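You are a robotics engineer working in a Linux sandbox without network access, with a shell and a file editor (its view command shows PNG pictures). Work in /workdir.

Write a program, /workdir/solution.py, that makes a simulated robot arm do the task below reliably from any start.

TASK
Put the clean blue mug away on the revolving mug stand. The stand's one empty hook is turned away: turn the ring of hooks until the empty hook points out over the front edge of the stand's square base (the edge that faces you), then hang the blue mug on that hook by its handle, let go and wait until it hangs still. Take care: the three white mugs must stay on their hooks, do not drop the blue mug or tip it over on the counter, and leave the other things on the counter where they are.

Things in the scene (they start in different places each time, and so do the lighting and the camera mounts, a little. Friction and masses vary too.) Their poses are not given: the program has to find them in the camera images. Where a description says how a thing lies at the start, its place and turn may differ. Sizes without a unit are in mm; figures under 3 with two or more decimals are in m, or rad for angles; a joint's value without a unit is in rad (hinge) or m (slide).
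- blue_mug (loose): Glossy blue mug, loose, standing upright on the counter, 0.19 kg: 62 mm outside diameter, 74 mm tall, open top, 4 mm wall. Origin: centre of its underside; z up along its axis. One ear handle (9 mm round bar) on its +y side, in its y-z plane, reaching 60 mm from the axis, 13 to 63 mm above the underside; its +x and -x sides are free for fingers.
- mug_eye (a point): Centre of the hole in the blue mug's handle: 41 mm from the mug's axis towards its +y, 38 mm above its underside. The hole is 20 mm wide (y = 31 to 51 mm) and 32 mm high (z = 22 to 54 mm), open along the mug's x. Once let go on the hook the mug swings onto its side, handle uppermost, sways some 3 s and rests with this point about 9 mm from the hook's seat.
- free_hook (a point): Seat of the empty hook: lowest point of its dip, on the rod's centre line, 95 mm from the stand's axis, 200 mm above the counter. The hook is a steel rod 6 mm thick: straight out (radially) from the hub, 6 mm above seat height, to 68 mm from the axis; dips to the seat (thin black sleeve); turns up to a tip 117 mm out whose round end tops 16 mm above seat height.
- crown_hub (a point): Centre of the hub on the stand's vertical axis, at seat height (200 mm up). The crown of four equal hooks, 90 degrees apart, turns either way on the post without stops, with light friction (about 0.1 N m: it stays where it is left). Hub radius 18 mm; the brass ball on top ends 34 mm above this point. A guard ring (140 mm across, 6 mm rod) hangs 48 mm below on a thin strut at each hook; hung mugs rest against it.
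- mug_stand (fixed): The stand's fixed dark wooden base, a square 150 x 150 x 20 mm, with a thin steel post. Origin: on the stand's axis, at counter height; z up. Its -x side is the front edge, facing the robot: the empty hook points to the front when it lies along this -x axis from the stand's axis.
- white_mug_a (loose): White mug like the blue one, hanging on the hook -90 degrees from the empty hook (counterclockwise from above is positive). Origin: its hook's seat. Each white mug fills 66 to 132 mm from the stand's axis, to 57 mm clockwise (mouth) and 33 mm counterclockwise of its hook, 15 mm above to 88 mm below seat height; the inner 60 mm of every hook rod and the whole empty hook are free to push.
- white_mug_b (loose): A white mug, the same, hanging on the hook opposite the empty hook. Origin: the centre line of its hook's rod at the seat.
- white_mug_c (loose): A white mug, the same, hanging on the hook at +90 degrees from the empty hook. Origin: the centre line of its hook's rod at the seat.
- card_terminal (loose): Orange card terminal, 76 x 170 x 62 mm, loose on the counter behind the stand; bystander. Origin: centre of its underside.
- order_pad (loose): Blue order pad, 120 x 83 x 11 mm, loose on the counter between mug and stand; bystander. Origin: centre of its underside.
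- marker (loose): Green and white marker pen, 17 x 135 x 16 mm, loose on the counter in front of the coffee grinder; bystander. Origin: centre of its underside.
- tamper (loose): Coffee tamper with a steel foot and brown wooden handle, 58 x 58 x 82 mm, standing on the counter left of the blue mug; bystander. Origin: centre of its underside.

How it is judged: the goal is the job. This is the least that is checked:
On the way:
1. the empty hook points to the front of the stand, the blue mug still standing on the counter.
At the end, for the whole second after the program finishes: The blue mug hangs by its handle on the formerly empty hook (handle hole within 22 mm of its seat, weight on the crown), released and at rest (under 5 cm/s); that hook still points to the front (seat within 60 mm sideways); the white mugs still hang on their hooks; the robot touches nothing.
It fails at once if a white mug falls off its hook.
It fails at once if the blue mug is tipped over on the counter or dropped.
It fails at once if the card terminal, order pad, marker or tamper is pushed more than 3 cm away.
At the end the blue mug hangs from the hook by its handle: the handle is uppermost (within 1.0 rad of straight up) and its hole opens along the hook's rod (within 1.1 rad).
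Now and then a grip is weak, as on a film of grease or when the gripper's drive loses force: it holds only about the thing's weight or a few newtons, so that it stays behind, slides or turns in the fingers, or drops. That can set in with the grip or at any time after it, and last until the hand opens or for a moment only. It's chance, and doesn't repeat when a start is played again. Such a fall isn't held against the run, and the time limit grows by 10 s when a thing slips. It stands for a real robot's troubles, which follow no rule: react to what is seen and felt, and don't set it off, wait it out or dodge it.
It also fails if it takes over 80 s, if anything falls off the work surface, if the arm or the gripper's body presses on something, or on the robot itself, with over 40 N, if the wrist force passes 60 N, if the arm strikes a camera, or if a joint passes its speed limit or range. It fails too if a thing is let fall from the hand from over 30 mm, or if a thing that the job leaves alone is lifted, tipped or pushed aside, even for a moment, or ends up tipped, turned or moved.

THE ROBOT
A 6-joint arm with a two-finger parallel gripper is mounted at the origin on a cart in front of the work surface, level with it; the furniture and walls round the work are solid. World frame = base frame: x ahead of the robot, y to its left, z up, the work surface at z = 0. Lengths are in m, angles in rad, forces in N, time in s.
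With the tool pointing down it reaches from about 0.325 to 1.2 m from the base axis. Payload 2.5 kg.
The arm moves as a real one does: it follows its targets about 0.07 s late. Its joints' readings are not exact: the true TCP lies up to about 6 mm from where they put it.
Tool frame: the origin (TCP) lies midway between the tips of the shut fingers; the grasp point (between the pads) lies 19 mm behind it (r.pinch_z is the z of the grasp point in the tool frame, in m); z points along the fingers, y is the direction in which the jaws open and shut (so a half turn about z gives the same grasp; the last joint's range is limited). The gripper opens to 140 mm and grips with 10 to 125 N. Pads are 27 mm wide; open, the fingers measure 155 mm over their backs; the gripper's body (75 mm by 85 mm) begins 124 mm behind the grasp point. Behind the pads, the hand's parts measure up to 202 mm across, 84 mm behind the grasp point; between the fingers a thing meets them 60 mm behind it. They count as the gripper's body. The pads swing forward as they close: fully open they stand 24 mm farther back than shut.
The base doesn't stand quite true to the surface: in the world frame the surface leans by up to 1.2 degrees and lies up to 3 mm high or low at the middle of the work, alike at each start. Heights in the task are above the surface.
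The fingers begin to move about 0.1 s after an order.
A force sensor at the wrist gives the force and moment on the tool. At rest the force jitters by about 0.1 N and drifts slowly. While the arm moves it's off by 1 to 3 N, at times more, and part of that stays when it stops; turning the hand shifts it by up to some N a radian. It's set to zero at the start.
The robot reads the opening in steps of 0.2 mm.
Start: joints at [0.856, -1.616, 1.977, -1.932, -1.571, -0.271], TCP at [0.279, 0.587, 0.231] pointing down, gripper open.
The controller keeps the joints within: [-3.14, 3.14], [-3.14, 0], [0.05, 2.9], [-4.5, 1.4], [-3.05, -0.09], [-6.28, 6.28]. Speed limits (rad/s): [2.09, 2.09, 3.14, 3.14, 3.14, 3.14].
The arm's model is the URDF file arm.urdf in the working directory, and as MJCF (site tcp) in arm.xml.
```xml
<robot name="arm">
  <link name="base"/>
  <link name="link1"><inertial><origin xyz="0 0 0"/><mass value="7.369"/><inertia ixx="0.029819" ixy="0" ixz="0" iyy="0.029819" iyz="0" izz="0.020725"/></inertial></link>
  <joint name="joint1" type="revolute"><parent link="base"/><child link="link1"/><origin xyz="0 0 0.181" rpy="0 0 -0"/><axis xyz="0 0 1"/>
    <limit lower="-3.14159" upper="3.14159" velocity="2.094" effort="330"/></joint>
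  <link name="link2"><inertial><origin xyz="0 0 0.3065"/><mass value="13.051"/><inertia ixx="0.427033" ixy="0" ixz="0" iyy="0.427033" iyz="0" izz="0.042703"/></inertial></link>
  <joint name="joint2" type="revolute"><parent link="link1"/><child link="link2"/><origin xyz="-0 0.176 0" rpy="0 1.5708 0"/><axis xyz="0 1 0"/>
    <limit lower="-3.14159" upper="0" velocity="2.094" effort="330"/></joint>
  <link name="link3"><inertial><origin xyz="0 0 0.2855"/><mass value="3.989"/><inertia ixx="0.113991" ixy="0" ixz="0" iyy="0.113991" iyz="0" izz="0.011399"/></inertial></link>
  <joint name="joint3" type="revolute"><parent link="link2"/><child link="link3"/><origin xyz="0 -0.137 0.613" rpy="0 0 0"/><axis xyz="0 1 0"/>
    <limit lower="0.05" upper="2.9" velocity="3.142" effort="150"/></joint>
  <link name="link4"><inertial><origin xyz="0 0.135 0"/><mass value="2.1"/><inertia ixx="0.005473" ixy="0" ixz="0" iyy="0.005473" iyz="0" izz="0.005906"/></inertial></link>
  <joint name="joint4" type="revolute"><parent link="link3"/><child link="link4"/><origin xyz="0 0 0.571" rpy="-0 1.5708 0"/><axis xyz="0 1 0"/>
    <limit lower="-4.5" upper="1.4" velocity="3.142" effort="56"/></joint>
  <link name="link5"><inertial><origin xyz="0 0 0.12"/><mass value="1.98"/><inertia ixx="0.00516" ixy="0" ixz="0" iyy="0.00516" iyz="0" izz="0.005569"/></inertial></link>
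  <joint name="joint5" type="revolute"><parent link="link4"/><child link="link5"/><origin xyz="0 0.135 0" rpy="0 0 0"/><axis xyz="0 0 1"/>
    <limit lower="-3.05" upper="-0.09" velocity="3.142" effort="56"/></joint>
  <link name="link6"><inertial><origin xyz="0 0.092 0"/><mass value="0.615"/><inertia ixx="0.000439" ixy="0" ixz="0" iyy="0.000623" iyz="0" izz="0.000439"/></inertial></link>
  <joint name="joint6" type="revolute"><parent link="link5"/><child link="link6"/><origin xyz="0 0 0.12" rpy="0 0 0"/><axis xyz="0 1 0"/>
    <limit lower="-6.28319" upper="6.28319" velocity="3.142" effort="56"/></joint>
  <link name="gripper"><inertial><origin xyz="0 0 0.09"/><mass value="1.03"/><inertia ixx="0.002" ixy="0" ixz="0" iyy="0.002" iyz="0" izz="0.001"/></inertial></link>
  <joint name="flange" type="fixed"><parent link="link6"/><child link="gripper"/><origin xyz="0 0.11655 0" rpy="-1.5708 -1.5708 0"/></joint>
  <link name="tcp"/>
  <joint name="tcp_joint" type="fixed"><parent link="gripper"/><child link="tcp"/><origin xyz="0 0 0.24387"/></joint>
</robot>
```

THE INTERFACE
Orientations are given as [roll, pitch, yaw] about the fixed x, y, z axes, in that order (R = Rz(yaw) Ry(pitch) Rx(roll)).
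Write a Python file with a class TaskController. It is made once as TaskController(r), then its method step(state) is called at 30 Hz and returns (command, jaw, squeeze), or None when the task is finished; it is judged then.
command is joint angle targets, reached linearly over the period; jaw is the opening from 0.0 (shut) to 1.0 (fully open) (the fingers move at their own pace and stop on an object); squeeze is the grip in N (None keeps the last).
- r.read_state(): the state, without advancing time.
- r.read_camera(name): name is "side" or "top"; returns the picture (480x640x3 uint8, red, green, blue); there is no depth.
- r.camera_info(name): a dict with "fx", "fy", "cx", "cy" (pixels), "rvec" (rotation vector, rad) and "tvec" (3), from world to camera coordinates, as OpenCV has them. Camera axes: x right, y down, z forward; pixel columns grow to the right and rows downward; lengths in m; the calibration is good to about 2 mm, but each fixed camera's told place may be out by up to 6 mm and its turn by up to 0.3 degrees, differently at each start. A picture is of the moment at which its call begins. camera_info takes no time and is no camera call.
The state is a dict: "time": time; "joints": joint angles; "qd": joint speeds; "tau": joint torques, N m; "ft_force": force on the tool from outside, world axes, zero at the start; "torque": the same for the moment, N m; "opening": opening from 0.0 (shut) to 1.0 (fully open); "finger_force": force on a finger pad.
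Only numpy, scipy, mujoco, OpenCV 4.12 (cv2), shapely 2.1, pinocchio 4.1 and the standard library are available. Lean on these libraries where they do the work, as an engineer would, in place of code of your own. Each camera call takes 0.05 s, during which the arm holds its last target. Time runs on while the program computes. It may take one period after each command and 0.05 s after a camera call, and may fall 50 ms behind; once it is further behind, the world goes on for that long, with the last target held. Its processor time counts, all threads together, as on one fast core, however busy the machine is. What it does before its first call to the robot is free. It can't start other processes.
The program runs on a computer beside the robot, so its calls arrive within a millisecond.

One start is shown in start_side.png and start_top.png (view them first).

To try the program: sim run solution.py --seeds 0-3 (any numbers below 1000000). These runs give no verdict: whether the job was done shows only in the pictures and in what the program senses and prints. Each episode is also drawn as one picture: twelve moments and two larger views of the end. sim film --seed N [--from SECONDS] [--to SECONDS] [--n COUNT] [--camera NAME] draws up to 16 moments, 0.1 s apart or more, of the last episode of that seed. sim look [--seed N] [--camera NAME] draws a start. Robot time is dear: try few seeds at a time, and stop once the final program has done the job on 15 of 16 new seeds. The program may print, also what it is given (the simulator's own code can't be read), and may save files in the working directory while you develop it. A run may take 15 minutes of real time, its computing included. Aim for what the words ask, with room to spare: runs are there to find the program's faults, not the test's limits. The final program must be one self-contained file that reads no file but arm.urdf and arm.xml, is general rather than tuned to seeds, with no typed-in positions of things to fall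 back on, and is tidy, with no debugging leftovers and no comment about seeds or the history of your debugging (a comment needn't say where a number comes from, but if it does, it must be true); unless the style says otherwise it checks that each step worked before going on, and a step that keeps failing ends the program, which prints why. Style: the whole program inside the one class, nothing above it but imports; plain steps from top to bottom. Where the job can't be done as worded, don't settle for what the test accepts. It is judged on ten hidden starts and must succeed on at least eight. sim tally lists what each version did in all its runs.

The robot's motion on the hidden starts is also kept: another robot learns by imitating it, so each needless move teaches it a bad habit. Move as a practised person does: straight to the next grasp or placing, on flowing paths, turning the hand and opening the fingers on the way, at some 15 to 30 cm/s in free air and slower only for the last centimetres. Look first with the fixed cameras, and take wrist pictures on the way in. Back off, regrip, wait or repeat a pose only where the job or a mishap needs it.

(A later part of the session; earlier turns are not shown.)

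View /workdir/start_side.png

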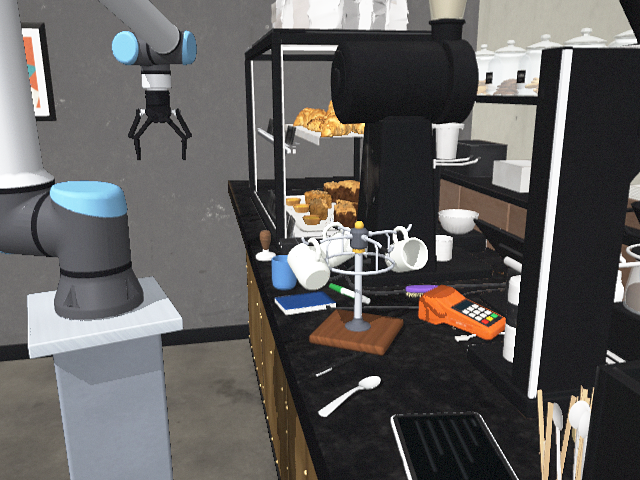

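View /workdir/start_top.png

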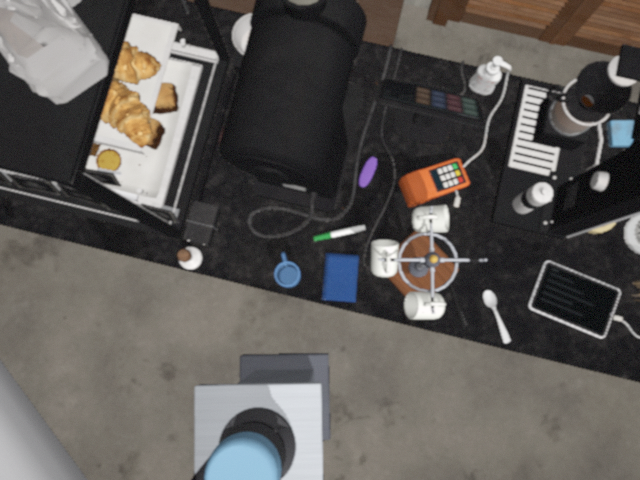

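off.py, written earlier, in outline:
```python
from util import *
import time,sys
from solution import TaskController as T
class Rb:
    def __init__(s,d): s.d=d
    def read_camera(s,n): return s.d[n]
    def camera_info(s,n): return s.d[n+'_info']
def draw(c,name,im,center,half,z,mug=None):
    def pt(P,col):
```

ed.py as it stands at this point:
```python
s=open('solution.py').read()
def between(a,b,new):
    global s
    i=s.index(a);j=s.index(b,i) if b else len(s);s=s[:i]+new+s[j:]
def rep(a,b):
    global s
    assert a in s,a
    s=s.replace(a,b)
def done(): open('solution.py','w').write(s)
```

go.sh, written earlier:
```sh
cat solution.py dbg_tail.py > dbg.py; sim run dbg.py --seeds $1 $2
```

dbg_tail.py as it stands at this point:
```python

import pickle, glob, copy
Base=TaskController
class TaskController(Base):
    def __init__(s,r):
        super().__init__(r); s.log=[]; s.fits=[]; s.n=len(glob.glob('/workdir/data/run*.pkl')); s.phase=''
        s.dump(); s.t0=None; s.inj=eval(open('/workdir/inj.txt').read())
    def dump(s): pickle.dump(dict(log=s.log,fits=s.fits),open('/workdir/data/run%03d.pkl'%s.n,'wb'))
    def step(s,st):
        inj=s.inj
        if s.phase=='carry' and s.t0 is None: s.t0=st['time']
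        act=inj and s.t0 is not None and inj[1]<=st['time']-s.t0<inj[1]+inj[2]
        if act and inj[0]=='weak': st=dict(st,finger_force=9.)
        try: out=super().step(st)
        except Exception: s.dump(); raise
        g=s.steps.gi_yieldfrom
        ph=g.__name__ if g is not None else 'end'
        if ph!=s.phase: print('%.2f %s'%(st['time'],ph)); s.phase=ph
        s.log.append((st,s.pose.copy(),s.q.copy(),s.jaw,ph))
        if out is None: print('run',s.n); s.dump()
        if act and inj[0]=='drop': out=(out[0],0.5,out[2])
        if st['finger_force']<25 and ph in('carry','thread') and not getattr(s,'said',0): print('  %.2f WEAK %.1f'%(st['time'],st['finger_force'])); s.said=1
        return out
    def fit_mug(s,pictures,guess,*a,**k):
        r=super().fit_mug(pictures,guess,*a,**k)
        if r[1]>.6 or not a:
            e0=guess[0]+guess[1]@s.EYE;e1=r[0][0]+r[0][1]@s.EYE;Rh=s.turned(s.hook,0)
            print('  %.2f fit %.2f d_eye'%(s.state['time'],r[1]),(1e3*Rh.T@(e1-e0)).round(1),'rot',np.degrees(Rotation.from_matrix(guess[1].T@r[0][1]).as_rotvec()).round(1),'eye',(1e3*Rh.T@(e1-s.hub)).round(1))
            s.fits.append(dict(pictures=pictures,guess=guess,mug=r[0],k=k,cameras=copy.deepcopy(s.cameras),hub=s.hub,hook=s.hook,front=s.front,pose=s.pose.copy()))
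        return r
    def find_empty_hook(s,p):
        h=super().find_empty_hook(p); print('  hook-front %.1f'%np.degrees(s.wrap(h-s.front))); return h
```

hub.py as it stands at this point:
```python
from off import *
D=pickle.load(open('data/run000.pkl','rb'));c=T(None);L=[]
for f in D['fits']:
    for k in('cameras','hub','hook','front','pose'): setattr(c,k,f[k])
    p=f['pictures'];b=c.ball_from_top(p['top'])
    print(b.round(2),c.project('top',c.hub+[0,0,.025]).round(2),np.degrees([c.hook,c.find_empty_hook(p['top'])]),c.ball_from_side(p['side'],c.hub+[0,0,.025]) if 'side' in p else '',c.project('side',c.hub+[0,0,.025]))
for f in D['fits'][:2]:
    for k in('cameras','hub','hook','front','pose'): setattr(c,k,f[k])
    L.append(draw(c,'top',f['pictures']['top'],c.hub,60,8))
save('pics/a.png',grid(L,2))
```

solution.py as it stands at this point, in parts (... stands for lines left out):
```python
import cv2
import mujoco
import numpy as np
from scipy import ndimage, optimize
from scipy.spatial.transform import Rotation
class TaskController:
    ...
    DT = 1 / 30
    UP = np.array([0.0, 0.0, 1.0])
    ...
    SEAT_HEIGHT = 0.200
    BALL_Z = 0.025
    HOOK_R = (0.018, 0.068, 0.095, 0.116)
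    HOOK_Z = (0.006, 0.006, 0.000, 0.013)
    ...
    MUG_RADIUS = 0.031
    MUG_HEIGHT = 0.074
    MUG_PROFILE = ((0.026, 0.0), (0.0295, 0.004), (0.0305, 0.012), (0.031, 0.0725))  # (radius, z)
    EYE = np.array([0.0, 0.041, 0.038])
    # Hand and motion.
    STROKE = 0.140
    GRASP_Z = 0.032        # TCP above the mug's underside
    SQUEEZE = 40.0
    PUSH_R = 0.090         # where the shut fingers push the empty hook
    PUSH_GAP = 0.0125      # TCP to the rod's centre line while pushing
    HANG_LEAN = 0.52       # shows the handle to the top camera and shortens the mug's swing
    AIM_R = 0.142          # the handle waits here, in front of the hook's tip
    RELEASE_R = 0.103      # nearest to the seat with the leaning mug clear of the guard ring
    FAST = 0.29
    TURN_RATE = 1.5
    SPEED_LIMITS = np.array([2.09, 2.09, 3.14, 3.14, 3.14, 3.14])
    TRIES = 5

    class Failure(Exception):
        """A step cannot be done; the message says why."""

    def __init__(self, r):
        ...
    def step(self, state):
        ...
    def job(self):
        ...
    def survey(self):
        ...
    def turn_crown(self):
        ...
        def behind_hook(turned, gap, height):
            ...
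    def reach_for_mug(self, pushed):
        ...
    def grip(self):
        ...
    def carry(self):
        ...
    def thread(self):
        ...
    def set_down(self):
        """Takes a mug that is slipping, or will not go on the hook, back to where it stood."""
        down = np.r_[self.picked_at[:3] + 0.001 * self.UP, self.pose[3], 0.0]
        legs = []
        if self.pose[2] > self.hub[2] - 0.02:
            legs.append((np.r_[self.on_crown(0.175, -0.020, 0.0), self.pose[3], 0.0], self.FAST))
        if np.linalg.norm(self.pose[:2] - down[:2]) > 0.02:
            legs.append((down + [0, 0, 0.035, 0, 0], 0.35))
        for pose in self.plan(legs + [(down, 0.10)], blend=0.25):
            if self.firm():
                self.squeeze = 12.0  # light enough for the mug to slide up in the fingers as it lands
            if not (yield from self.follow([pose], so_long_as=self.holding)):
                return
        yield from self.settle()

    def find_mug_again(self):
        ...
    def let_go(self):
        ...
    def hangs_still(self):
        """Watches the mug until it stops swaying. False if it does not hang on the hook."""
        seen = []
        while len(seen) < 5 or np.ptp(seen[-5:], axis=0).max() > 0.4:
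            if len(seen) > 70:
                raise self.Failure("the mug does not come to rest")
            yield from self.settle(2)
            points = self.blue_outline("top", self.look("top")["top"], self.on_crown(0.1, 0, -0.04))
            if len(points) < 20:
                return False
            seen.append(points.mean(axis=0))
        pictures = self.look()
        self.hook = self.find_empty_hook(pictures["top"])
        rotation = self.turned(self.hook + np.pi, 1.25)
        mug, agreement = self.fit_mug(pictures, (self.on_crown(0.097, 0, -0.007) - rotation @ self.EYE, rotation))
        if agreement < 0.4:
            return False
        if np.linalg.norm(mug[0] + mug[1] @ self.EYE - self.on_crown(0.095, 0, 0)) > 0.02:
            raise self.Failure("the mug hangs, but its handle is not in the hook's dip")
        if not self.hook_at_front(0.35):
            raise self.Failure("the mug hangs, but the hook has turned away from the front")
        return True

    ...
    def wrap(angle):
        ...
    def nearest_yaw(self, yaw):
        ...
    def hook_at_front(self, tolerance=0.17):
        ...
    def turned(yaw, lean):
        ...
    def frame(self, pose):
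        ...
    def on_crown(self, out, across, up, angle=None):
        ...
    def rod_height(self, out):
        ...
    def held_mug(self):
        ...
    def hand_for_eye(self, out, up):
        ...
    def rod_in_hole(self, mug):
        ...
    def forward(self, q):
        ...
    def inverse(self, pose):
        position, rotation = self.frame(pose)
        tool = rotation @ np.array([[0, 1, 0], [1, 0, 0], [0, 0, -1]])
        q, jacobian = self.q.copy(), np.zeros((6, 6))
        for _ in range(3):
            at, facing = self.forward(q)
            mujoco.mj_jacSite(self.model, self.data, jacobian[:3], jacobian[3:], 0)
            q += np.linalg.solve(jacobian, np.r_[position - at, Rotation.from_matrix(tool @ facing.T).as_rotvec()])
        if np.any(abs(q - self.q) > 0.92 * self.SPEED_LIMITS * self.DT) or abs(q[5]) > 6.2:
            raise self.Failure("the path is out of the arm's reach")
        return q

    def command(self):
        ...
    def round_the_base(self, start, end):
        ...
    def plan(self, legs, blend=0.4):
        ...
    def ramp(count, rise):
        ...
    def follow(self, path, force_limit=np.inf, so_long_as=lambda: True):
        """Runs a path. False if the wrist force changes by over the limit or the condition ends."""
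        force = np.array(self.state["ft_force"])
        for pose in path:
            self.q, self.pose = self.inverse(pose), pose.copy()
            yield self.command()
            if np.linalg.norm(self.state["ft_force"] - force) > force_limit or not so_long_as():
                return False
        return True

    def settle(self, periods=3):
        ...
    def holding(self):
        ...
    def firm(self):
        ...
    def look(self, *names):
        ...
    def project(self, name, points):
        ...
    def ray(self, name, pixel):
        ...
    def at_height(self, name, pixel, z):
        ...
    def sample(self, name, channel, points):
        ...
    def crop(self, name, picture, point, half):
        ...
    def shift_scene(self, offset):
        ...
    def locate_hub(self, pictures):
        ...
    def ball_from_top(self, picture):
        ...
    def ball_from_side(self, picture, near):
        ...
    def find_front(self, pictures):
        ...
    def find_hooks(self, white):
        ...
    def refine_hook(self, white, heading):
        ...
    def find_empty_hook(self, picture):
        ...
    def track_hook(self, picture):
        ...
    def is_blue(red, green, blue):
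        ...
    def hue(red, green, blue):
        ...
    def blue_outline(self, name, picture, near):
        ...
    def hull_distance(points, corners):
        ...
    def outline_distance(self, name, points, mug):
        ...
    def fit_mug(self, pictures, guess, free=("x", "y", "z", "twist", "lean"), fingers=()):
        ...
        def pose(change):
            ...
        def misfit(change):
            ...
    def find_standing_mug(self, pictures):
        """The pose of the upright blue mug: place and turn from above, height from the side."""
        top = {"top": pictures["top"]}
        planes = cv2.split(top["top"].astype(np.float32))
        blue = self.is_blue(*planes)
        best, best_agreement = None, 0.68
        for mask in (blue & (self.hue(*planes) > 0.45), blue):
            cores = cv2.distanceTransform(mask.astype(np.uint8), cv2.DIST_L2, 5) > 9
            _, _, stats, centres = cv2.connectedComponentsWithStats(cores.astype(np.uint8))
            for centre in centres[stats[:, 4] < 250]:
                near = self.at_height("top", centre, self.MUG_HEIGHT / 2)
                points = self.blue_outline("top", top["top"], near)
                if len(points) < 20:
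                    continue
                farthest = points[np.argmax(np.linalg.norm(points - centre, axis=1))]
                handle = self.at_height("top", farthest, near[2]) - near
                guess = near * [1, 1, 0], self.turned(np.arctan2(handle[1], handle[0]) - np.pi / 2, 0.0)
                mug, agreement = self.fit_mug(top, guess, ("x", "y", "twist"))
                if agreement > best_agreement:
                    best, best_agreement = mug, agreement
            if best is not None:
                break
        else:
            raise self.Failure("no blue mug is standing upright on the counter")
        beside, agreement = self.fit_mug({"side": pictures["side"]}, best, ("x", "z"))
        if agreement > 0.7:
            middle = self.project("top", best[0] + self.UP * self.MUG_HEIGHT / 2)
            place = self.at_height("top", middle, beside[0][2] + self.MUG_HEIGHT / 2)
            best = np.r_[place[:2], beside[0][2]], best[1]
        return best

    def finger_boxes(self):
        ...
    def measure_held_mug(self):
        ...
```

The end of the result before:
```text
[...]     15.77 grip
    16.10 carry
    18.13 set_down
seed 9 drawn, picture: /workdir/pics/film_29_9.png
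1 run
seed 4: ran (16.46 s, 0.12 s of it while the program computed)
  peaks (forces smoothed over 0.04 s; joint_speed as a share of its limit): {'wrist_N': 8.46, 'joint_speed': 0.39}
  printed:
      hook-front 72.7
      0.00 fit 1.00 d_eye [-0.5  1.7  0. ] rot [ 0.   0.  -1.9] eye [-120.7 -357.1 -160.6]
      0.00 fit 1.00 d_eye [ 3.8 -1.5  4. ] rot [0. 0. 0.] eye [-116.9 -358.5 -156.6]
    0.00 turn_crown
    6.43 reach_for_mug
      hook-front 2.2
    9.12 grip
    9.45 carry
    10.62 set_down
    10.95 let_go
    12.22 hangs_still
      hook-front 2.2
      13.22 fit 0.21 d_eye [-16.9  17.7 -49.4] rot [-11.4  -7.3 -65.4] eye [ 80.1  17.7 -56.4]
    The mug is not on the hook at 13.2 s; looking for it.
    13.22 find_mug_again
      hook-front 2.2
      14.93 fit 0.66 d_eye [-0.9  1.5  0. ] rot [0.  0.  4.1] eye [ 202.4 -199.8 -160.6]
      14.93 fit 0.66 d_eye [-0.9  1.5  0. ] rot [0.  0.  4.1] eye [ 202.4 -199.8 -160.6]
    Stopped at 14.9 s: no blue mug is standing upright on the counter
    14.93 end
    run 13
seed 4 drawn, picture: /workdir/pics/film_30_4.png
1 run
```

```bash
cd /workdir; sim film --seed 8 --from 18.5 --to 19.6 --n 6 --camera top; sed -n '/def carry/,/def thread/p;/def hand_for_eye/,/def rod_in/p' solution.py
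```

View /workdir/pics/film_28_8.png

View /workdir/pics/film_30_4.png

```text
picture: /workdir/pics/part_1_8.png
    def carry(self):
        """Takes the mug to just in front of the hook's tip. False if the grip gives on the way."""
        aim = self.hand_for_eye(self.AIM_R, 0.020)
        lifted = self.pose + [0, 0, 0.05, 0, 0]
        passing = np.r_[self.on_crown(0.170, -0.020, 0.035), aim[3] - 0.1 * (aim[3] - lifted[3]), 0.3 * aim[4]]
        path = self.plan([(self.pose + [0, 0, 0.01, 0, 0], 0.08), (lifted, 0.18), (passing, self.FAST), (aim, 0.16)])
        # From the passing point on, the hook is nearer than the counter, so a weak grip carries on.
        commits = np.argmin(np.linalg.norm(path[:, :3] - passing[:3], axis=1))
        return ((yield from self.follow(path[:commits], 15.0, self.firm))
                and (yield from self.follow(path[commits:], 15.0, self.holding)))

    def thread(self):
    def hand_for_eye(self, out, up):
        """The hand pose that puts the handle's hole on the hook's line, the mug's body counterclockwise of it."""
        origin, rotation = self.in_hand
        twist = np.arctan2(rotation[1, 0], rotation[0, 0])
        yaw = self.pose[3] + self.wrap(self.hook + np.pi - twist - self.pose[3])
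        lean = np.sign(rotation[0, 0]) * self.HANG_LEAN
        eye = self.turned(yaw, lean) @ (origin + rotation @ self.EYE)
        return np.r_[self.on_crown(out, 0.0, up) - eye, yaw, lean]

    def rod_in_hole(self, mug):
```

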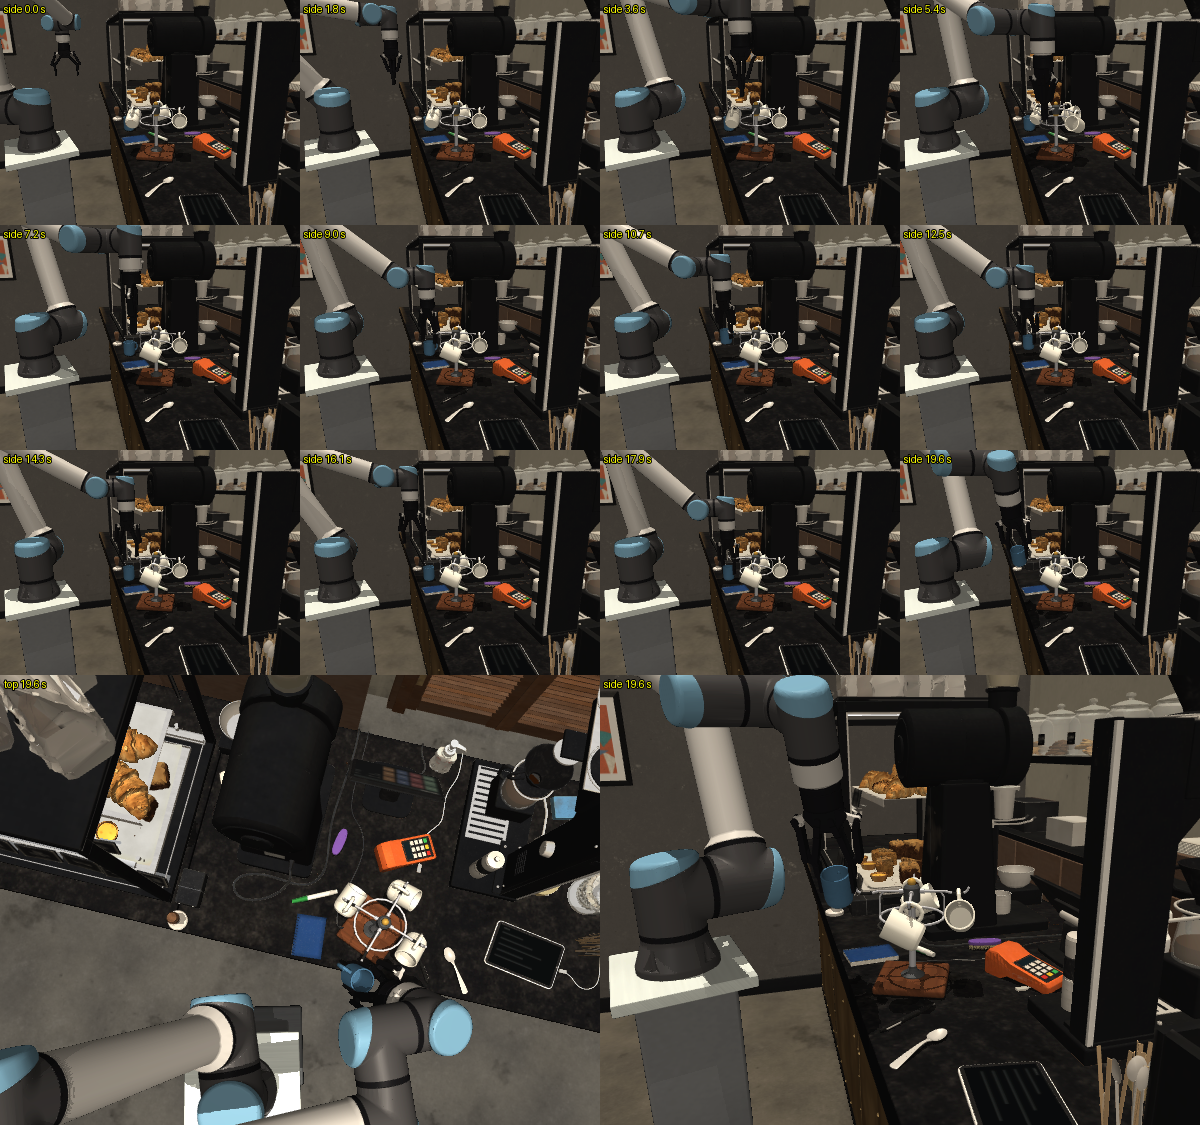

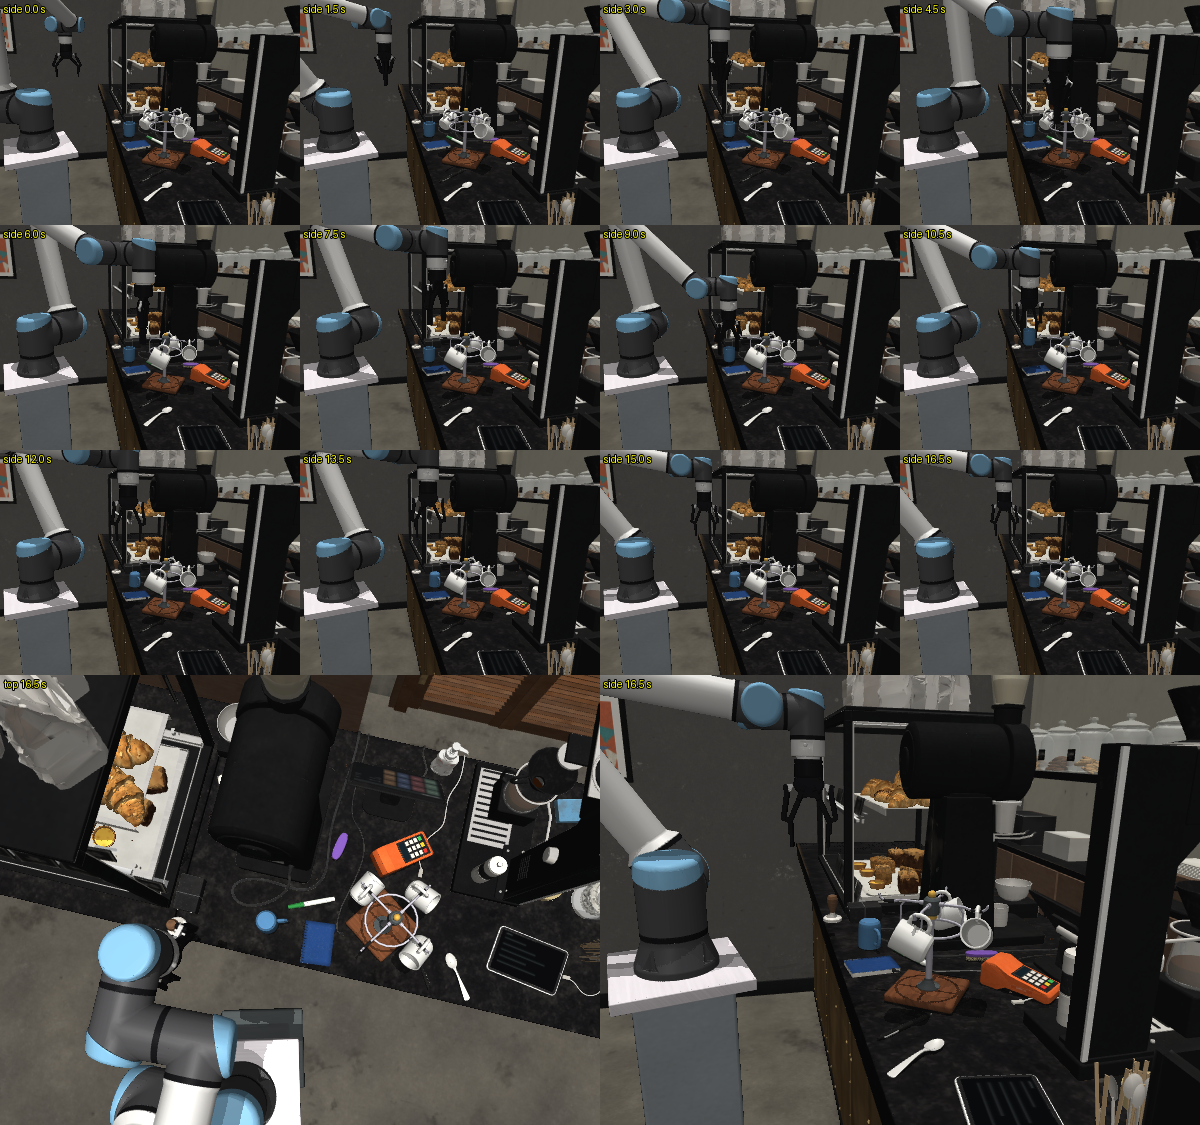

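View /workdir/pics/part_1_8.png

```bash
cd /workdir; python3 - <<'E'
s=open('dbg_tail.py').read()
s=s.replace("        return out","        if np.linalg.norm(st['ft_force'])>16: print('  %.2f F'%st['time'],st['ft_force'].round(1),st['torque'].round(1),st['joints'].round(2),s.pose.round(3),st['finger_force']); s.dump()\n        return out")
open('dbg_tail.py','w').write(s)
E
bash go.sh 8-8
python3 - <<'E'
from off import *
L=[]
D=pickle.load(open('data/run013.pkl','rb'));c=T(None);f=D['fits'][-1]
for k in('cameras','hub','hook','front','pose'): setattr(c,k,f[k])
V=[(c,f['pictures']['top'],f['mug'])]
for n in(15,2,1):
    d=load(n);c=T(Rb(d));c.survey();V.append((c,d['top'],c.mug))
for c,im,mug in V:
    m=mug[0]+[0,0,.037];z=9;h=27
    o=draw(c,'top',im,m,h,z,mug);uv=c.project('top',m).round().astype(int)-h
    for p in c.blue_outline('top',im,m): cv2.circle(o,tuple(((p-uv+.5)*z).astype(int)),2,(0,255,0),-1)
    L.append(o)
save('pics/a.png',grid(L,4))
E
```

View /workdir/pics/a.png

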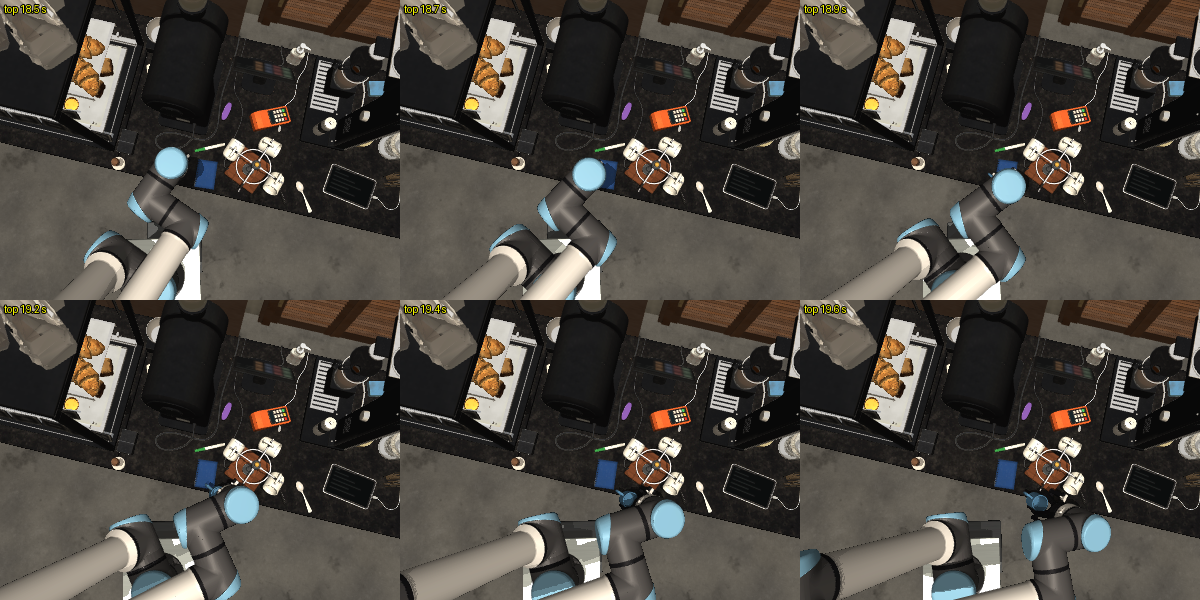

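```text
seed 8: stopped at 11.82 s: the force at the wrist passed 60 N (11.82 s)
  peaks (forces smoothed over 0.04 s; joint_speed as a share of its limit): {'wrist_N': 72.43, 'joint_speed': 0.45}
  printed:
      hook-front 89.1
      0.00 fit 0.94 d_eye [ 1.6 -0.6  0. ] rot [0.  0.  0.1] eye [-323.1 -173.2 -161.1]
    0.00 turn_crown
    6.70 reach_for_mug
      hook-front 2.0
    9.52 grip
    9.85 carry
    11.78 set_down
      11.78 F [-16.1  12.9  34.3] [6.3 1.9 2.6] [-1.44 -1.98  2.27 -1.61 -1.32 -2.37] [ 0.303 -0.301  0.207 -0.66   0.398] 73.66490211803466
      11.82 F [-51.5  23.9  98.4] [17.5  5.7  7.7] [-1.45 -1.97  2.27 -1.6  -1.31 -2.4 ] [ 0.303 -0.301  0.207 -0.66   0.393] 138.26778916388375
seed 8 drawn, picture: /workdir/pics/film_31_8.png
1 run
```

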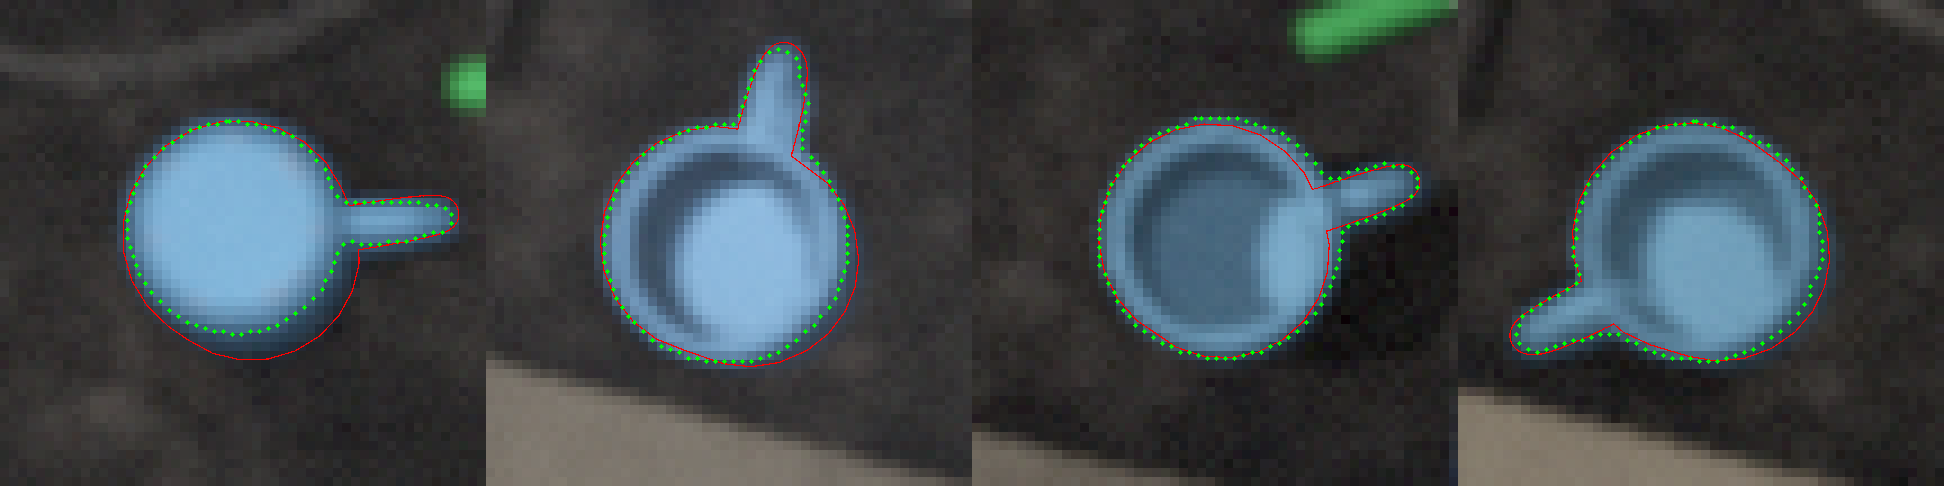

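```bash
cd /workdir; python3 - <<'E'
from ed import *
between("        lifted = self.pose + [0, 0, 0.05","        # From the passing",'''        lifted = self.pose + [0, 0, 0.05, 0, 0]
        # The mug and the inner finger cross the hook's line well outside its tip, then turn in.
        passing = np.r_[self.on_crown(0.188, 0.028, 0.025), aim[3], 0.6 * aim[4]]
        path = self.plan([(self.pose + [0, 0, 0.01, 0, 0], 0.08), (lifted, 0.18), (passing, self.FAST), (aim, 0.14)])
''')
rep('''        commits = np.argmin(np.linalg.norm(path[:, :3] - passing[:3], axis=1))''','''        commits = np.argmax(np.linalg.norm(path[:, :3] - passing[:3], axis=1) < 0.09)''')
rep("# From the passing point on, the hook is nearer than the counter, so a weak grip carries on.","# For the last stretch the hook is nearer than the counter, so a weak grip carries on.")
rep("AIM_R = 0.142","AIM_R = 0.145")
rep('''        if self.pose[2] > self.hub[2] - 0.02:
            legs.append((np.r_[self.on_crown(0.175, -0.020, 0.0), self.pose[3], 0.0], self.FAST))''','''        if np.linalg.norm((self.pose[:3] - self.hub)[:2]) < 0.18:
            legs.append((np.r_[self.on_crown(0.195, 0.035, 0.025), self.pose[3:]], 0.14))''')
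rep("best, best_agreement = None, 0.68","best, best_agreement = None, 0.6")
done()
E
cat > clear.py <<'E'
from off import *
from scipy.spatial import cKDTree
def run(c,g):
    P=[]
    def fol(path,*a,**k):
        for p in path:
            c.q=c.inverse(p);c.pose=p.copy();P.append((p.copy(),c.q.copy()))
        return True; yield
    c.follow=fol
    try:
        while 1: next(g)
    except StopIteration as e: return P,e.value
def boxpts(x0,x1,y,z0,z1):
    return np.array([[s*x,yy,z] for s in(-1,1) for x in np.linspace(x0,x1,4) for yy in np.linspace(-y,y,7) for z in np.linspace(z0,z1,12)])
a=np.linspace(0,6.28,40)
mugp=np.array([[.031*np.cos(t),.031*np.sin(t),z] for t in a for z in np.linspace(0,.074,16)]+[[0,.031+.029*np.cos(t),.038+.025*np.sin(t)] for t in np.linspace(-1.57,1.57,15)])
for n in range(16):
    d=load(n);c=T(Rb(d));c.state=dict(d['st']);c.q=np.array(d['st']['joints']);p,R=c.forward(c.q);c.pose=np.r_[p,np.arctan2(R[1,1],R[0,1]),0];c.survey()
    def obst():
        r=np.linspace(.018,.117,50);H=np.vstack([c.on_crown(r,0,c.rod_height(r),c.hook+k*np.pi/2) for k in range(4)]+[c.on_crown(.069,0,-.048,np.linspace(0,6.28,150)),c.on_crown(0,0,np.linspace(-.2,.031,50))])
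        W=np.vstack([c.on_crown(.099+.031*np.cos(t),l,-.047+.031*np.sin(t)-l*.33,c.hook+k*np.pi/2) for k in(1,2,3) for t in a for l in np.linspace(-.05,.028,10)])
        return cKDTree(H),cKDTree(W)
    H,W=obst()
    def clr(P,pts): 
        X=[c.frame(p)[0]+pts@c.frame(p)[1].T for p,_ in P];return '%3.0f/%3.0f'%(1e3*min(H.query(x)[0].min() for x in X)-3,1e3*min(W.query(x)[0].min() for x in X))
    P0,s=run(c,c.turn_crown());k=np.argmax([p[2]<c.hub[2]-.005 for p,_ in P0]);o='appr '+clr(P0[:k],boxpts(0,.010,.014,0,.07))
    H,W=obst();c.find_empty_hook=lambda p:c.hook
    P1,_=run(c,c.reach_for_mug(s));o+=' leave '+clr(P1[14:],boxpts(0,.01,.014,0,.07))
    c.picked_at=c.pose.copy();p,R=c.frame(c.pose);c.in_hand=(R.T@(c.mug[0]-p),R.T@c.mug[1])
    F=boxpts(.030,.044,.014,0,.07);M=c.in_hand[0]+mugp@c.in_hand[1].T
    P2,_=run(c,c.carry());o+=' carry finger '+clr(P2,F)+' mug '+clr(P2,M)
    sv=c.pose.copy(),c.q.copy()
    e=[(c.hand_for_eye(c.RELEASE_R,c.rod_height(c.RELEASE_R)-.006),0)];o+=' release f '+clr(e,F)+' open '+clr(e,boxpts(.03,.06,.014,0.002,.07))
    c.firm=c.holding=lambda:True
    P3,_=run(c,c.set_down());o+=' back '+clr(P3,F)+' '+clr(P3,M)
    Q=np.array([q for _,q in P0+P1+P2]);print(n,o,'q6',Q[:,5].min().round(1),Q[:,5].max().round(1),'q3',Q[:,2].max().round(2),'v',(abs(np.diff(Q,axis=0))*30/c.SPEED_LIMITS).max().round(2),len(P2)/30)
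E
OMP_NUM_THREADS=1 python3 clear.py
```

```text
0 appr  18/ 42 leave  15/ 62 carry finger  15/ 57 mug  13/ 72 release f  12/ 17 open  13/ 15 back  18/ 57  13/ 72 q6 -2.3 1.7 q3 2.53 v 0.53 2.1666666666666665
1 appr  18/ 42 leave  15/ 62 carry finger  15/ 57 mug  13/ 72 release f  12/ 17 open  13/ 15 back  18/ 57  13/ 72 q6 -2.1 0.8 q3 2.49 v 0.44 2.566666666666667
2 appr  17/ 42 leave  15/ 62 carry finger  15/ 57 mug  13/ 72 release f  12/ 17 open  13/ 15 back  18/ 57  13/ 72 q6 -2.3 0.7 q3 2.52 v 0.75 2.433333333333333
3 appr  18/ 42 leave  15/ 62 carry finger  15/ 57 mug  13/ 72 release f  12/ 17 open  13/ 15 back  18/ 57  13/ 72 q6 -2.5 1.8 q3 2.55 v 0.82 3.066666666666667
4 appr  18/ 42 leave  15/ 62 carry finger  15/ 57 mug  13/ 72 release f  12/ 17 open  13/ 15 back  18/ 57  13/ 72 q6 -1.6 1.0 q3 2.52 v 0.44 2.066666666666667
5 appr  18/ 42 leave  15/ 62 carry finger  15/ 57 mug  13/ 72 release f  12/ 17 open  13/ 15 back  18/ 57  13/ 72 q6 -1.4 0.9 q3 2.51 v 0.46 2.1
6 appr  18/ 42 leave  15/ 62 carry finger  15/ 57 mug  13/ 72 release f  12/ 17 open  13/ 15 back  18/ 57  13/ 72 q6 -1.9 1.0 q3 2.52 v 0.43 2.2
7 appr  18/ 42 leave  15/ 62 carry finger  15/ 57 mug  13/ 72 release f  12/ 17 open  13/ 15 back  18/ 57  13/ 72 q6 -2.5 1.8 q3 2.52 v 0.53 2.2666666666666666
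8 appr  18/ 42 leave  15/ 62 carry finger  15/ 57 mug  13/ 72 release f  12/ 17 open  13/ 15 back  18/ 57  13/ 72 q6 -2.5 -0.3 q3 2.5 v 0.52 2.3333333333333335
9 appr  18/ 42 leave  15/ 62 carry finger  15/ 57 mug  13/ 72 release f  12/ 17 open  13/ 15 back  18/ 57  13/ 72 q6 -2.7 0.8 q3 2.5 v 0.39 2.4
10 appr  18/ 42 leave  15/ 62 carry finger  15/ 57 mug  13/ 72 release f  12/ 17 open  13/ 15 back  18/ 57  13/ 72 q6 -2.5 0.9 q3 2.45 v 0.39 2.9
11 appr  18/ 42 leave  15/ 62 carry finger  15/ 57 mug  13/ 72 release f  12/ 17 open  13/ 15 back  18/ 57  13/ 72 q6 -2.3 0.7 q3 2.52 v 0.77 2.433333333333333
12 appr  18/ 42 leave  15/ 62 carry finger  15/ 57 mug  13/ 72 release f  12/ 17 open  13/ 15 back  18/ 57  13/ 72 q6 -1.5 1.5 q3 2.53 v 0.5 2.1666666666666665
13 appr  18/ 42 leave  15/ 62 carry finger  15/ 57 mug  13/ 72 release f  12/ 17 open  13/ 15 back  18/ 57  13/ 72 q6 -2.4 0.9 q3 2.53 v 0.73 2.6666666666666665
14 appr  18/ 42 leave  15/ 62 carry finger  15/ 57 mug  13/ 72 release f  12/ 17 open  13/ 15 back  18/ 57  13/ 72 q6 -2.5 1.8 q3 2.53 v 0.8 3.1333333333333333
15 appr  18/ 42 leave  15/ 62 carry finger  15/ 57 mug  13/ 72 release f  12/ 17 open  13/ 15 back  18/ 57  13/ 72 q6 -2.3 -0.0 q3 2.52 v 0.59 2.3666666666666667
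```

```bash
cd /workdir; python3 - <<'E'
from ed import *
rep("AIM_R = 0.145","AIM_R = 0.150")
rep("TURN_RATE = 1.5","TURN_RATE = 1.4")
between("        lifted = self.pose + [0, 0, 0.05","        # For the last stretch",'''        lifted = self.pose + [0, 0, 0.045, 0, 0]
        # The mug and the inner finger cross the hook's line well outside its tip, then turn in.
        passing = np.r_[self.on_crown(0.188, 0.028, 0.022), aim[3], 0.6 * aim[4]]
        # Most of the turning is done low over the counter, where a slip does least harm.
        low = np.r_[0.5 * (lifted[:2] + passing[:2]), lifted[2] + 0.015,
                    aim[3] - np.clip(0.5 * (aim[3] - lifted[3]), -0.9, 0.9), 0.0]
        path = self.plan([(self.pose + [0, 0, 0.01, 0, 0], 0.08), (lifted, 0.18), (low, self.FAST),
                          (passing, self.FAST), (aim, 0.14)])
''')
rep("axis=1) < 0.09)","axis=1) < 0.07)")
between("        if np.any(abs(q - self.q)","        return q",'''        if np.abs(q - self.q).max() > 0.3 or abs(q[5]) > 6.2:
            raise self.Failure("the path is out of the arm's reach")
''')
between("            self.q, self.pose = self.inverse(pose)","            if np.linalg.norm(self.state",'''            q, self.pose = self.inverse(pose), pose.copy()
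            periods = 1 + int(np.max(abs(q - self.q) / (0.85 * self.SPEED_LIMITS * self.DT)))
            for self.q in np.linspace(self.q, q, periods + 1)[1:]:
                yield self.command()
''')
rep('''            for self.q in np.linspace(self.q, q, periods + 1)[1:]:
''','''            for target in np.linspace(self.q, q, periods + 1)[1:]:
                self.q = target
''')
between("        rotation = self.turned(self.hook + np.pi, 1.25)","        if agreement < 0.4",'''        eye = self.on_crown(0.097, 0, -0.007)
        rotations = [self.turned(self.hook + np.pi, lean) for lean in (1.25, np.pi - 1.25)]  # mouth either way
        mug, agreement = max((self.fit_mug(pictures, (eye - rotation @ self.EYE, rotation)) for rotation in rotations),
                             key=lambda fit: fit[1])
''')
rep("The pose of the upright blue mug","The pose of the blue mug standing on either end")
rep("no blue mug is standing upright on the counter","no blue mug is standing on the counter")
done()
E
OMP_NUM_THREADS=1 python3 clear.py
echo "('weak',1.3,.3)" > inj.txt; bash go.sh 8-8;  echo "('drop',0.1,.4)" > inj.txt; bash go.sh 9-9;  echo "('drop',1.0,.25)" > inj.txt; bash go.sh 4-4; echo None > inj.txt
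```

```text
0 appr  18/ 42 leave  15/ 62 carry finger  16/ 61 mug  16/ 76 release f  12/ 17 open  13/ 15 back  18/ 61  16/ 77 q6 -2.3 1.7 q3 2.53 v 0.53 2.1666666666666665
1 appr  18/ 42 leave  15/ 62 carry finger  16/ 61 mug  16/ 76 release f  12/ 17 open  13/ 15 back  18/ 61  16/ 77 q6 -2.1 0.9 q3 2.53 v 0.46 2.533333333333333
2 appr  17/ 42 leave  15/ 62 carry finger  16/ 61 mug  16/ 76 release f  12/ 17 open  13/ 15 back  18/ 61  16/ 77 q6 -2.3 0.7 q3 2.52 v 0.72 2.5
3 appr  18/ 42 leave  15/ 62 carry finger  16/ 61 mug  16/ 76 release f  12/ 17 open  13/ 15 back  18/ 61  16/ 77 q6 -2.5 1.8 q3 2.56 v 0.69 3.3333333333333335
4 appr  18/ 42 leave  15/ 62 carry finger  16/ 61 mug  16/ 76 release f  12/ 17 open  13/ 15 back  18/ 61  16/ 77 q6 -1.6 1.1 q3 2.52 v 0.45 2.066666666666667
5 appr  18/ 42 leave  15/ 62 carry finger  16/ 61 mug  16/ 76 release f  12/ 17 open  13/ 15 back  18/ 61  16/ 77 q6 -1.4 1.0 q3 2.51 v 0.46 2.1
6 appr  18/ 42 leave  15/ 62 carry finger  16/ 61 mug  16/ 76 release f  12/ 17 open  13/ 15 back  18/ 61  16/ 77 q6 -1.9 1.1 q3 2.52 v 0.44 2.1666666666666665
7 appr  18/ 42 leave  15/ 62 carry finger  16/ 61 mug  16/ 76 release f  12/ 17 open  13/ 15 back  18/ 61  16/ 77 q6 -2.5 1.8 q3 2.52 v 0.53 2.2666666666666666
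8 appr  18/ 42 leave  15/ 62 carry finger  16/ 61 mug  16/ 76 release f  12/ 17 open  13/ 15 back  18/ 61  16/ 77 q6 -2.5 -0.3 q3 2.52 v 0.51 2.3
9 appr  18/ 42 leave  15/ 62 carry finger  16/ 61 mug  16/ 76 release f  12/ 17 open  13/ 15 back  18/ 61  16/ 77 q6 -2.7 0.8 q3 2.5 v 0.38 2.3666666666666667
10 appr  18/ 42 leave  15/ 62 carry finger  16/ 61 mug  16/ 76 release f  12/ 17 open  13/ 15 back  18/ 61  16/ 77 q6 -2.5 0.9 q3 2.49 v 0.42 3.1333333333333333
11 appr  18/ 42 leave  15/ 62 carry finger  16/ 61 mug  16/ 76 release f  12/ 17 open  13/ 15 back  18/ 61  16/ 77 q6 -2.3 0.7 q3 2.52 v 0.69 2.4
12 appr  18/ 42 leave  15/ 62 carry finger  16/ 61 mug  16/ 76 release f  12/ 17 open  13/ 15 back  18/ 61  16/ 77 q6 -1.5 1.5 q3 2.53 v 0.52 2.1333333333333333
13 appr  18/ 42 leave  15/ 62 carry finger  16/ 61 mug  16/ 76 release f  12/ 17 open  13/ 15 back  18/ 61  16/ 77 q6 -2.4 0.9 q3 2.53 v 0.72 2.7333333333333334
14 appr  18/ 42 leave  15/ 62 carry finger  16/ 61 mug  16/ 76 release f  12/ 17 open  13/ 15 back  18/ 61  16/ 77 q6 -2.5 1.8 q3 2.52 v 0.66 3.433333333333333
15 appr  18/ 42 leave  15/ 62 carry finger  16/ 61 mug  16/ 76 release f  12/ 17 open  13/ 15 back  18/ 61  16/ 77 q6 -2.3 -0.0 q3 2.53 v 0.55 2.3666666666666667
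seed 8: ran (26.2 s)
  peaks (forces smoothed over 0.04 s; joint_speed as a share of its limit): {'wrist_N': 8.55, 'joint_speed': 0.53}
  printed:
      hook-front 89.1
      0.00 fit 0.94 d_eye [ 1.6 -0.6  0. ] rot [0.  0.  0.1] eye [-323.1 -173.2 -161.1]
    0.00 turn_crown
    6.70 reach_for_mug
      hook-front 2.0
    9.52 grip
    9.85 carry
    11.22 set_down
    12.62 let_go
    13.75 hangs_still
    The mug is not on the hook at 13.8 s; looking for it.
    13.82 find_mug_again
      hook-front 2.0
      15.00 fit 0.99 d_eye [1.6 1.5 0. ] rot [0.  0.  1.2] eye [ 176.2 -341.2 -161.1]
      15.00 fit 1.00 d_eye [0.3 0.2 0.9] rot [0. 0. 0.] eye [ 176.5 -341.  -160.2]
    15.00 reach_for_mug
    16.93 grip
    17.27 carry
    19.60 thread
      19.70 fit 0.99 d_eye [-1.2  3.1 -1.3] rot [-3.1  0.   0.3] eye [148.8   3.1  18.7]
      21.00 fit 0.91 d_eye [0.3 0.9 0.8] rot [ 2.2  0.  -0.1] eye [103.3   0.8  -0.2]
    21.00 let_go
    22.23 hangs_still
      hook-front 3.3
      24.75 fit 0.76 d_eye [ 0.2 -1.5 -0.5] rot [ 2.   0.1 -6.1] eye [97.2 -1.5 -7.5]
      24.75 fit 0.76 d_eye [ 0.2 -1.5 -0.4] rot [-34.6  -1.8  -5.9] eye [97.2 -1.5 -7.4]
    The blue mug hangs on the front hook after 24.8 s.
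    24.75 end
    run 15
seed 8 drawn, picture: /workdir/pics/film_32_8.png
1 run
seed 9: ran (25.62 s)
  peaks (forces smoothed over 0.04 s; joint_speed as a share of its limit): {'wrist_N': 9.83, 'joint_speed': 0.38}
  printed:
      hook-front 134.8
      0.00 fit 0.94 d_eye [1.2 0.5 0. ] rot [ 0.   0.  -1.1] eye [-445.9   21.  -160.8]
      0.00 fit 1.00 d_eye [-0.8 -5.8  4.9] rot [0. 0. 0.] eye [-446.7   15.2 -155.9]
    0.00 turn_crown
    7.60 reach_for_mug
      hook-front -2.8
    10.55 grip
    10.88 carry
    11.18 set_down
    11.65 let_go
    12.78 hangs_still
    The mug is not on the hook at 12.8 s; looking for it.
    12.85 find_mug_again
      hook-front -2.8
      14.00 fit 0.97 d_eye [-0.8  1.8  0. ] rot [0.  0.  0.3] eye [ 314.5 -314.5 -160.8]
      14.00 fit 1.00 d_eye [4.6 3.8 5.1] rot [0. 0. 0.] eye [ 319.  -310.7 -155.7]
    14.00 reach_for_mug
    15.90 grip
    16.23 carry
    18.60 thread
      18.70 fit 0.94 d_eye [ 1.8  1.4 -3.5] rot [-1.4 -0.  -1.4] eye [151.8   1.4  16.5]
      20.07 fit 0.85 d_eye [1.6 0.5 0.1] rot [ 0.6 -0.   1.4] eye [104.6   0.4  -1. ]
    20.07 let_go
    21.30 hangs_still
      hook-front -1.5
      24.17 fit 0.70 d_eye [ 0.2 -0.6  0.5] rot [ 3.   0.2 -5.8] eye [97.2 -0.6 -6.5]
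      24.17 fit 0.71 d_eye [ 0.3 -1.   0.3] rot [-33.8  -1.7  -5.6] eye [97.3 -1.  -6.7]
    The blue mug hangs on the front hook after 24.2 s.
    24.17 end
    run 16
seed 9 drawn, picture: /workdir/pics/film_33_9.png
1 run
seed 4: ran (15.11 s, 0.11 s of it while the program computed)
  peaks (forces smoothed over 0.04 s; joint_speed as a share of its limit): {'wrist_N': 8.46, 'joint_speed': 0.48}
  printed:
      hook-front 72.7
      0.00 fit 1.00 d_eye [-0.5  1.7  0. ] rot [ 0.   0.  -1.9] eye [-120.7 -357.1 -160.6]
      0.00 fit 1.00 d_eye [ 3.8 -1.5  4. ] rot [0. 0. 0.] eye [-116.9 -358.5 -156.6]
    0.00 turn_crown
    6.43 reach_for_mug
      hook-front 2.2
    9.12 grip
    9.45 carry
    10.62 set_down
    10.95 let_go
    12.22 hangs_still
    The mug is not on the hook at 12.3 s; looking for it.
    12.28 find_mug_again
      hook-front 2.2
    Stopped at 13.6 s: no blue mug is standing on the counter
    13.60 end
    run 17
seed 4 drawn, picture: /workdir/pics/film_34_4.png
1 run
```

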